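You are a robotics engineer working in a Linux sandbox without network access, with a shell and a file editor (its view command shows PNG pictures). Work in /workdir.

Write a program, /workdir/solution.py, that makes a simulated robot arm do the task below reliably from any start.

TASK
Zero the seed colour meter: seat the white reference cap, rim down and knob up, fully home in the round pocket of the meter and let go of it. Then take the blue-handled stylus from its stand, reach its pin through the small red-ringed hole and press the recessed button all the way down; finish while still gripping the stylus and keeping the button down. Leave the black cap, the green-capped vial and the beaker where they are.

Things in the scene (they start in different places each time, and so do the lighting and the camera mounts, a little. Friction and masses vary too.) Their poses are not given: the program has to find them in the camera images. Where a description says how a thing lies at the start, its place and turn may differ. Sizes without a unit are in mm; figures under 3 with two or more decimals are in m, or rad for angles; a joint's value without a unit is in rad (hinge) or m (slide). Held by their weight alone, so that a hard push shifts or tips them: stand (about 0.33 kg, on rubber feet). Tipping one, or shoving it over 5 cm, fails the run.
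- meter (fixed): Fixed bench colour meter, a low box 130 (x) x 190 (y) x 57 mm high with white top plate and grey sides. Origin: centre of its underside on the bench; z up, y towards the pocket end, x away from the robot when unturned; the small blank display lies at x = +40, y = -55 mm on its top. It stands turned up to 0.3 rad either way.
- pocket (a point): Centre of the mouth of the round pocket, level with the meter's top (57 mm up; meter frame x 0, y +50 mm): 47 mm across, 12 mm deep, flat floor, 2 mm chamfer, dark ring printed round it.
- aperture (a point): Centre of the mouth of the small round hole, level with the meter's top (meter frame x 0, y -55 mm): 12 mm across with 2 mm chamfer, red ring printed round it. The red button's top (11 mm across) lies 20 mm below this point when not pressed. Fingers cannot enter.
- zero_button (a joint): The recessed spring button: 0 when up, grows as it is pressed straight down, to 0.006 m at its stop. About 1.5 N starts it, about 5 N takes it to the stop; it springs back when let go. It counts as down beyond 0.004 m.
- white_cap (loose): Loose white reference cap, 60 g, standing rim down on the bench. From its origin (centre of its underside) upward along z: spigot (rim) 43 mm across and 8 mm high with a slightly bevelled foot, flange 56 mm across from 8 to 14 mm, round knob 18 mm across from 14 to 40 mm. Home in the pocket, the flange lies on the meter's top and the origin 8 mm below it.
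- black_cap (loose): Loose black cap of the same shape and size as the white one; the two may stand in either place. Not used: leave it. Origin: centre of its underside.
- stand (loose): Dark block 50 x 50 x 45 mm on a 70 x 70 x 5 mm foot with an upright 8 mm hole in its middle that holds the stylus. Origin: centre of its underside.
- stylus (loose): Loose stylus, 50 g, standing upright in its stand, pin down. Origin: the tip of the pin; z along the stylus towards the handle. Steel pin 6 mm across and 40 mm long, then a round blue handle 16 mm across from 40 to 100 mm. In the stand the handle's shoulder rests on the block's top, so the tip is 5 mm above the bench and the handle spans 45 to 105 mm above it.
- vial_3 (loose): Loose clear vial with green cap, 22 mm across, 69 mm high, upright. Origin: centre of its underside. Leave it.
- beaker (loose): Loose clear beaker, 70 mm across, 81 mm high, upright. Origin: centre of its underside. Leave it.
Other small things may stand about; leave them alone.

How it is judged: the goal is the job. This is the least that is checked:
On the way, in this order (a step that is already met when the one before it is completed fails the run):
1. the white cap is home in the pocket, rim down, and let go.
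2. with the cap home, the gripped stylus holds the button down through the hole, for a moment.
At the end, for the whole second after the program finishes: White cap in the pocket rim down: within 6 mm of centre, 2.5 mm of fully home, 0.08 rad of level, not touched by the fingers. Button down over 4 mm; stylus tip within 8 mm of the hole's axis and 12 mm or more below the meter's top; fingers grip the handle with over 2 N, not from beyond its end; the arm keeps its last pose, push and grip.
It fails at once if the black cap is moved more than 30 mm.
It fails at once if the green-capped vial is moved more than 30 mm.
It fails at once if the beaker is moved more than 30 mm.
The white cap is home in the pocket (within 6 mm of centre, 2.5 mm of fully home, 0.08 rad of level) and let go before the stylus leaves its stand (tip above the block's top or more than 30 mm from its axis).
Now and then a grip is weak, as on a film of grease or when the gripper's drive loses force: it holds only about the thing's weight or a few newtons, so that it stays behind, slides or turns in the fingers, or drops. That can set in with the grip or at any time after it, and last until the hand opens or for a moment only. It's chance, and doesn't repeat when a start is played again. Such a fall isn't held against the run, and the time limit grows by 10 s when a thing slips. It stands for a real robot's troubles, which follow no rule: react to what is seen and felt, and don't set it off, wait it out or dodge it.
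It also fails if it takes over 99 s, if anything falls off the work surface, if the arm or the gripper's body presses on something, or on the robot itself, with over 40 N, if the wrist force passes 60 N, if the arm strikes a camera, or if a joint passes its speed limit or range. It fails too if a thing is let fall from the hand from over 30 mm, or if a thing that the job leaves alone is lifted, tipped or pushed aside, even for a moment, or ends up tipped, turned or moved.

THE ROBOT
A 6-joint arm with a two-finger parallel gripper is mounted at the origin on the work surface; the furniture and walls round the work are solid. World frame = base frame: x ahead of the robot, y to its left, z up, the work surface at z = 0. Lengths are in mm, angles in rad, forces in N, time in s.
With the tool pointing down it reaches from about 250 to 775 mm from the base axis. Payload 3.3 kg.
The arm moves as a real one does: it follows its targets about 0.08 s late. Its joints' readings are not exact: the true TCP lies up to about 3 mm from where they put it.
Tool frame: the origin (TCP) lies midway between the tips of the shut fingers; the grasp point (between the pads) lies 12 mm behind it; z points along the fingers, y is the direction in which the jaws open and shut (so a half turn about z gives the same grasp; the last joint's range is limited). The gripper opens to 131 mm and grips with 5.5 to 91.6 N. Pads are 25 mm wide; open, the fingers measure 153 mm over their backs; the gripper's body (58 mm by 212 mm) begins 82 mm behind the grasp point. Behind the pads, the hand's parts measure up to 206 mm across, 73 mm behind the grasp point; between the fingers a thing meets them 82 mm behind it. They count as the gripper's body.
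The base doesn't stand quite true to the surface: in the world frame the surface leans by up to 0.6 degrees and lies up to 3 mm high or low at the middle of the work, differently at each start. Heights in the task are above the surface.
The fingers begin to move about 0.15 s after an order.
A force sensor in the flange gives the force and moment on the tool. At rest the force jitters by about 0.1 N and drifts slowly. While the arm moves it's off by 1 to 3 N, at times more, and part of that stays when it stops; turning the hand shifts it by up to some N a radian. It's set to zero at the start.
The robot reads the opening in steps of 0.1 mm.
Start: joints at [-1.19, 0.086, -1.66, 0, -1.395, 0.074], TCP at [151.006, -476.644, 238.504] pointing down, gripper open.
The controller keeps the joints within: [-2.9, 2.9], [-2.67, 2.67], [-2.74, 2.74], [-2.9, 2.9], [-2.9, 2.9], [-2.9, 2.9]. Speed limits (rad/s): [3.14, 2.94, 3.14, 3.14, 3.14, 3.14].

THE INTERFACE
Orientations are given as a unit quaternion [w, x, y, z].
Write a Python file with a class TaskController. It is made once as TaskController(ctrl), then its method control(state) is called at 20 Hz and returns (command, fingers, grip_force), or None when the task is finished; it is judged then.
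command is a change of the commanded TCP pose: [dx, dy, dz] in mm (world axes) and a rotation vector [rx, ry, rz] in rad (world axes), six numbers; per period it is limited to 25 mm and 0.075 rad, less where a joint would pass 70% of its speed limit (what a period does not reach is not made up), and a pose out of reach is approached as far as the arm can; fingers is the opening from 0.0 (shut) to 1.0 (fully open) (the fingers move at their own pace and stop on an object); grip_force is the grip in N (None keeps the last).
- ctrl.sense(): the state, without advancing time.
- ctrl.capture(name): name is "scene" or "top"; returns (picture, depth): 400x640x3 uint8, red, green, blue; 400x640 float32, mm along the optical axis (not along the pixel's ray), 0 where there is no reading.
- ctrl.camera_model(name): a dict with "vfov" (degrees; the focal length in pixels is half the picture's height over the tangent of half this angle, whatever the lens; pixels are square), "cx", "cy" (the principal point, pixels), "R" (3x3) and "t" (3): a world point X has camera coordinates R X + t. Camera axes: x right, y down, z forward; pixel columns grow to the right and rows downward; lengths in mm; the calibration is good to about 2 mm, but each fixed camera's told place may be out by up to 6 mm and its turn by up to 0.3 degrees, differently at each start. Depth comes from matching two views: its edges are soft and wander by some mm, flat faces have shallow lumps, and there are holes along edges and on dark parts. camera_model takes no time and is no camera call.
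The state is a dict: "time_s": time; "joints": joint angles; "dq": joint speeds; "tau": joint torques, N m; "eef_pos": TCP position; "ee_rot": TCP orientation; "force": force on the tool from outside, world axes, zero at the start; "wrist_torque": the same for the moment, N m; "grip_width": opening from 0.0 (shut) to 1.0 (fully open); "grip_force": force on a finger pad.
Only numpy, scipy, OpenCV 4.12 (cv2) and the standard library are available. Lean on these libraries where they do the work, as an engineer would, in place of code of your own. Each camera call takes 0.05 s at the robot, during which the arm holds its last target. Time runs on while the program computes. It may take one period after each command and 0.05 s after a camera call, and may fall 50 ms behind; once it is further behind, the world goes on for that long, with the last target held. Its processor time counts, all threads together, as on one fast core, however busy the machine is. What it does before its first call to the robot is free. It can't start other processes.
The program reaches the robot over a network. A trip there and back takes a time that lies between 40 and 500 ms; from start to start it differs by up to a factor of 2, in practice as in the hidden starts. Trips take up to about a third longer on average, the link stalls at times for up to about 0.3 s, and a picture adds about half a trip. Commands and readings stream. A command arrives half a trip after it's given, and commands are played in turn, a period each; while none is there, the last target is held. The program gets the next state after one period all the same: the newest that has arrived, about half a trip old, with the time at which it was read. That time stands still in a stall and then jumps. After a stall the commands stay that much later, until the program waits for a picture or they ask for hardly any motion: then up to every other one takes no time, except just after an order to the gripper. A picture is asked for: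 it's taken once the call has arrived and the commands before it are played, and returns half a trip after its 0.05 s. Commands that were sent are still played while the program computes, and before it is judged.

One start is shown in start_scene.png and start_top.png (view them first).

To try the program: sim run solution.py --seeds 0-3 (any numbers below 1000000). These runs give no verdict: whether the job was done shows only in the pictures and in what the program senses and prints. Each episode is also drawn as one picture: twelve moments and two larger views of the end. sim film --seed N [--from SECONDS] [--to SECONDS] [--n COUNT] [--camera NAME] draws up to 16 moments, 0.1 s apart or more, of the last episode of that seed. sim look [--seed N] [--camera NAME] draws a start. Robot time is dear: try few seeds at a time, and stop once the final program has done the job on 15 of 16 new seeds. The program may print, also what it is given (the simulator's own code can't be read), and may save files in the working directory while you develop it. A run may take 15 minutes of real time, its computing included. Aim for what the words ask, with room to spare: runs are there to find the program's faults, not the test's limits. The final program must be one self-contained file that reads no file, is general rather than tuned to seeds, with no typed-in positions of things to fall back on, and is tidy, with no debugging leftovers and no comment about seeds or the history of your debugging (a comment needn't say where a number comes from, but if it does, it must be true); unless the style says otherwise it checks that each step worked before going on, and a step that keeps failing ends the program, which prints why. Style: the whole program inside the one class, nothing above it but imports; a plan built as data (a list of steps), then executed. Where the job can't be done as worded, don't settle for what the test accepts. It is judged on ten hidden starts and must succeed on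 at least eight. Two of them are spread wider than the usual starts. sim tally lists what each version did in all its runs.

```bash
cd /workdir; ls -la; sim --help; sim run --help; sim look --help; sim film --help; nproc; python3 -c "import cv2,scipy,numpy;print(cv2.__version__,scipy.__version__,numpy.__version__)"
```

View /workdir/start_scene.png

View /workdir/start_top.png

```text
total 576
drwxr-xr-x  3 agent agent   4096 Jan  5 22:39 .
drwxr-xr-x 23 root  root    4096 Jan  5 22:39 ..
drwxr-xr-x  2 agent agent   4096 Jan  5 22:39 pics
-rw-r--r--  1 agent agent 231423 Jan  1  1970 start_scene.png
-rw-r--r--  1 agent agent 341726 Jan  1  1970 start_top.png
usage: sim [-h] {run,look,film,tally} ...

positional arguments:
  {run,look,film,tally}

options:
  -h, --help            show this help message and exit
usage: sim run [-h] [--seeds SEEDS] [--film] program

positional arguments:
  program

options:
  -h, --help     show this help message and exit
  --seeds SEEDS
  --film
usage: sim look [-h] [--seed SEED] [--camera CAMERA]

options:
  -h, --help       show this help message and exit
  --seed SEED
  --camera CAMERA
usage: sim film [-h] [--seed SEED] [--from START] [--to STOP] [--n N]
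                [--camera CAMERA]

options:
  -h, --help       show this help message and exit
  --seed SEED
  --from START
  --to STOP
  --n N
  --camera CAMERA
4
4.12.0 1.16.1 2.3.5
```

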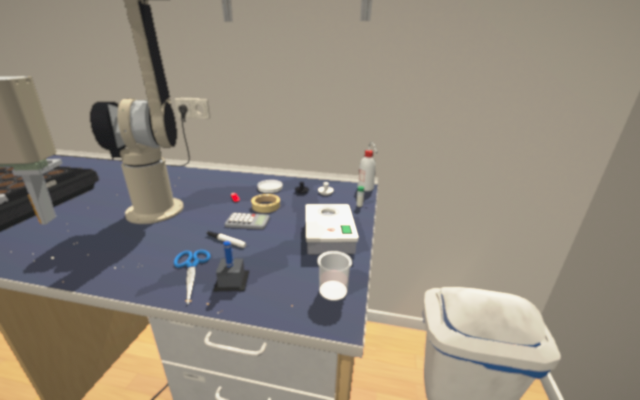

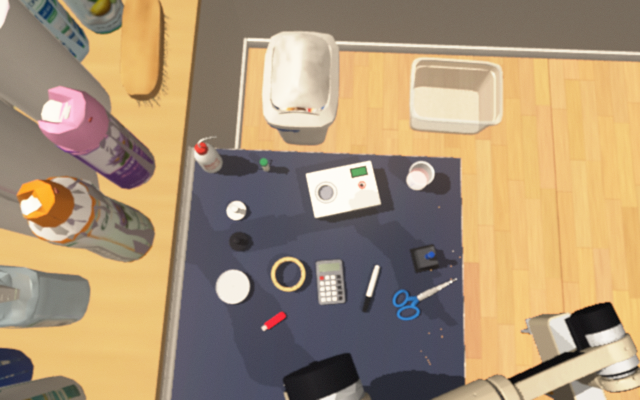

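```bash
cd /workdir; ls pics; mkdir -p data; cat > grab.py <<'E'
import numpy as np, pickle, time, os
class TaskController:
    def __init__(s, ctrl):
        s.c=ctrl
    def control(s, st):
        d={'st':st}
        for n in ('top','scene'):
            d[n]=s.c.camera_model(n); d[n+'_im']=[]
            for i in range(4):
                d[n+'_im'].append(s.c.capture(n)); print(n,s.c.sense()['time_s'])
            print(d[n])
        print(st)
        k=int(abs(d['top']['t'][0])*1000)
        pickle.dump(d,open('data/g_%d.pkl'%k,'wb')); print('file',k)
        return None
E
time sim run grab.py --seeds 0-3; ls -la data pics
```

```text
seed 0: ran (3.74 s)
  peaks (forces smoothed over 0.04 s; joint_speed as a share of its limit): {'wrist_N': 0.03, 'joint_speed': 0.0}
  printed:
    top 0.2083
    top 0.5333
    top 0.8417
    top 1.15
    {'vfov': 42.85962801602851, 'cx': 322.0765589563176, 'cy': 196.180883358984, 'R': array([[-0.00413588, -0.99998102, -0.00456613],
           [-0.98022653,  0.00495745, -0.19781651],
           [ 0.19783539,  0.0036577 , -0.98022843]]), 't': array([  37.73950269,  548.97668398, 1387.95296476])}
    scene 1.425
    scene 1.7
    scene 2.0167
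    scene 2.35
    {'vfov': 65.8055561545475, 'cx': 315.07603399444093, 'cy': 202.88961022006765, 'R': array([[ 0.98001376,  0.19724524, -0.02583288],
           [ 0.05754206, -0.40538476, -0.91233333],
           [-0.19042566,  0.89261275, -0.40863254]]), 't': array([-508.57110203,   37.92606957, 1039.21202754])}
    {'time_s': 0.0, 'joints': array([-1.19001106e+00,  8.64879915e-02, -1.66076656e+00,  1.18902495e-04,
           -1.39520336e+00,  7.39680619e-02]), 'dq': array([ 0.00133277, -0.00074845, -0.00278303, -0.00075983, -0.00207177,
           -0.00039283]), 'tau': array([-5.50905379e-02, -2.22345946e+01,  2.30906848e+01, -9.88914885e-01,
            2.07023260e-02,  2.78451511e-03]), 'eef_pos': array([ 150.95734911, -476.42715103,  238.0880941 ]), 'ee_rot': array([-2.78734249e-04,  8.06847543e-01, -5.90759555e-01, -3.36007437e-04]), 'force': array([0., 0., 0.]), 'wrist_torque': array([-6.27189659e-05, -8.82475888e-04,  5.33818842e-04]), 'grip_force': 0.0, 'grip_width': 0.9998932764140877}
    file 37739
seed 1: ran (3.68 s)
  peaks (forces smoothed over 0.04 s; joint_speed as a share of its limit): {'wrist_N': 0.02, 'joint_speed': 0.0}
  printed:
    top 0.2167
    top 0.5
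    top 0.825
    top 1.1167
    {'vfov': 42.85962801602851, 'cx': 322.0765589563176, 'cy': 196.180883358984, 'R': array([[-0.01900077, -0.99981414,  0.00326531],
           [-0.98565605,  0.01818374, -0.1677841 ],
           [ 0.16769354, -0.0064065 , -0.98581836]]), 't': array([  28.6743261 ,  516.51272597, 1397.31887601])}
    scene 1.4333
    scene 1.7167
    scene 2.0167
    scene 2.3083
    {'vfov': 65.8055561545475, 'cx': 315.07603399444093, 'cy': 202.88961022006765, 'R': array([[ 0.98331962,  0.1816927 , -0.00838391],
           [ 0.06964117, -0.41867853, -0.90546032],
           [-0.16802569,  0.88977303, -0.42434811]]), 't': array([-554.57791451,   26.30060733, 1014.38534617])}
    {'time_s': 0.0, 'joints': array([-1.19000144e+00,  8.65032644e-02, -1.66078908e+00,  9.99459148e-05,
           -1.39519772e+00,  7.40076340e-02]), 'dq': array([-0.00042744,  0.00050426, -0.00284368,  0.00013416,  0.00370775,
            0.00249332]), 'tau': array([ 1.78150974e-01, -2.23217613e+01,  1.91300216e+01, -9.53438838e-01,
            1.91809578e-02,  6.52192970e-03]), 'eef_pos': array([ 150.95284954, -476.42049652,  238.07095803]), 'ee_rot': array([-2.79323210e-04,  8.06839672e-01, -5.90770294e-01, -3.54595742e-04]), 'force': array([0., 0., 0.]), 'wrist_torque': array([0.0102284 , 0.00681854, 0.00385417]), 'grip_force': 0.0, 'grip_width': 0.9998932764140877}
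    file 28674
seed 2: ran (4.32 s)
  peaks (forces smoothed over 0.04 s; joint_speed as a share of its limit): {'wrist_N': 0.03, 'joint_speed': 0.0}
  printed:
    top 0.2833
    top 0.6667
    top 1.05
    top 1.3833
    {'vfov': 42.85962801602851, 'cx': 322.0765589563176, 'cy': 196.180883358984, 'R': array([[-0.0289125 , -0.99946392, -0.0153601 ],
           [-0.98028474,  0.03135584, -0.19508626],
           [ 0.19546331,  0.00941684, -0.9806658 ]]), 't': array([  39.57748338,  532.32086438, 1412.58047687])}
    scene 1.7833
    scene 2.1417
    scene 2.5333
    scene 2.9
    {'vfov': 65.8055561545475, 'cx': 315.07603399444093, 'cy': 202.88961022006765, 'R': array([[ 0.97985806,  0.1993901 ,  0.01103507],
           [ 0.09458339, -0.4147214 , -0.90501942],
           [-0.17587544,  0.8878343 , -0.4252271 ]]), 't': array([-517.59973066,    5.54769978, 1034.40595345])}
    {'time_s': 0.0, 'joints': array([-1.18997440e+00,  8.65011746e-02, -1.66077800e+00,  1.18376474e-04,
           -1.39521539e+00,  7.40195425e-02]), 'dq': array([-0.00088367, -0.00123541,  0.00241955,  0.00100824,  0.0001936 ,
           -0.00243853]), 'tau': array([-1.11458732e-01, -2.83808817e+01,  2.30945476e+01, -9.97108492e-01,
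            2.32200644e-02, -5.15084630e-03]), 'eef_pos': array([ 150.97106115, -476.41271758,  238.07623917]), 'ee_rot': array([-2.88202558e-04,  8.06843187e-01, -5.90765490e-01, -3.51702915e-04]), 'force': array([0., 0., 0.]), 'wrist_torque': array([-0.00015702,  0.00148596,  0.00112055]), 'grip_force': 0.0, 'grip_width': 0.9998932764140877}
    file 39577
seed 3: ran (3.5 s)
  peaks (forces smoothed over 0.04 s; joint_speed as a share of its limit): {'wrist_N': 0.03, 'joint_speed': 0.0}
  printed:
    top 0.1917
    top 0.4583
    top 0.725
    top 1.0
    {'vfov': 42.85962801602851, 'cx': 322.0765589563176, 'cy': 196.180883358984, 'R': array([[-0.01224025, -0.99989656, -0.00755276],
           [-0.98133109,  0.01346216, -0.19185425],
           [ 0.19193608,  0.00506341, -0.98139437]]), 't': array([  29.44798046,  529.20655611, 1405.03452148])}
    scene 1.2833
    scene 1.5667
    scene 1.85
    scene 2.125
    {'vfov': 65.8055561545475, 'cx': 315.07603399444093, 'cy': 202.88961022006765, 'R': array([[ 0.97683703,  0.21144734,  0.03285485],
           [ 0.1178096 , -0.40324846, -0.90747539],
           [-0.17863459,  0.89032618, -0.41881855]]), 't': array([-524.30835881,   11.3167044 , 1027.48974032])}
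    {'time_s': 0.0, 'joints': array([-1.18998649e+00,  8.65019168e-02, -1.66079444e+00,  1.18848760e-04,
           -1.39517582e+00,  7.39994933e-02]), 'dq': array([-0.00140545,  0.00145801,  0.00044984,  0.00097449, -0.00056728,
           -0.00119458]), 'tau': array([-2.25104553e-01, -2.86483387e+01,  1.91004960e+01, -1.00892688e+00,
            4.62022968e-03, -1.00432780e-03]), 'eef_pos': array([ 150.96792264, -476.42066428,  238.06819518]), 'ee_rot': array([-2.82478831e-04,  8.06845515e-01, -5.90762319e-01, -3.42080370e-04]), 'force': array([0., 0., 0.]), 'wrist_torque': array([-0.00805225,  0.0012612 ,  0.00613843]), 'grip_force': 0.0, 'grip_width': 0.9998932764140877}
    file 29447
4 run
data:
total 56024
drwxr-xr-x 2 agent agent     4096 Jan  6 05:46 .
drwxr-xr-x 4 agent agent     4096 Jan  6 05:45 ..
-rw-r--r-- 1 agent agent 14338006 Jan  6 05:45 g_28674.pkl
-rw-r--r-- 1 agent agent 14338006 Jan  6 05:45 g_29447.pkl
-rw-r--r-- 1 agent agent 14338006 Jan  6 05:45 g_37739.pkl
-rw-r--r-- 1 agent agent 14338006 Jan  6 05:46 g_39577.pkl

pics:
total 8
drwxr-xr-x 2 agent agent 4096 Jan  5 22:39 .
drwxr-xr-x 4 agent agent 4096 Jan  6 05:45 ..

real	0m10.138s
user	0m0.027s
sys	0m0.008s
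```

```bash
cd /workdir; cat > v.py <<'E'
import pickle,glob,cv2,numpy as np
fs=['data/g_%d.pkl'%k for k in (37739,28674,39577,29447)]
def cloud(m,d):
    f=200/np.tan(np.radians(m['vfov'])/2); v,u=np.mgrid[:400,:640]
    P=np.dstack([(u-m['cx'])/f*d,(v-m['cy'])/f*d,d]); return (P-m['t'])@m['R']
for n,box in (('top',(170,120,490,360)),('scene',(160,130,420,325))):
  rows=[]
  for f in fs:
    D=pickle.load(open(f,'rb')); m=D[n]; print(-m['R'].T@m['t'])
    im,d=D[n+'_im'][0]; ds=np.array([x[1] for x in D[n+'_im']]); ims=np.array([x[0] for x in D[n+'_im']]).astype(float)
    x0,y0,x1,y1=box
    print(np.median(ds.std(0)[y0:y1,x0:x1]),np.median(ims.std(0)))
    z=cloud(m,d)[...,2]; c=cv2.applyColorMap(np.clip((z+15)*2,0,255).astype('u1'),cv2.COLORMAP_TURBO); c[d==0]=0
    rows.append(np.hstack([cv2.resize(a[y0:y1,x0:x1],(960,720),interpolation=cv2.INTER_CUBIC) for a in (im[...,::-1],c)]))
  cv2.imwrite(f'pics/{n}a.png',np.vstack(rows[:2]));cv2.imwrite(f'pics/{n}b.png',np.vstack(rows[2:]))
E
python3 v.py
```

View /workdir/pics/topa.png

View /workdir/pics/topb.png

View /workdir/pics/scenea.png

```text
[ 263.69138322   29.94055084 1469.27993243]
2.7771711 0.7071067811865476
[ 275.32737585   28.22878137 1464.07159194]
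2.8504407 0.7071067811865476
[ 246.86265047    9.56285371 1489.7257691 ]
2.8888426 0.7071067811865476
[ 250.01048285   15.20640543 1480.64590394]
2.8710988 0.7071067811865476
[ 694.11697193 -811.92602578  446.11920907]
1.6292794 0.4330127018922193
[ 713.93854105 -790.79846857  449.61712316]
1.6701128 0.4330127018922193
[ 688.57614557 -812.87607206  450.58996651]
1.6442881 0.4330127018922193
[ 694.37580838 -799.37396502  457.82746768]
1.694313 0.4330127018922193
```

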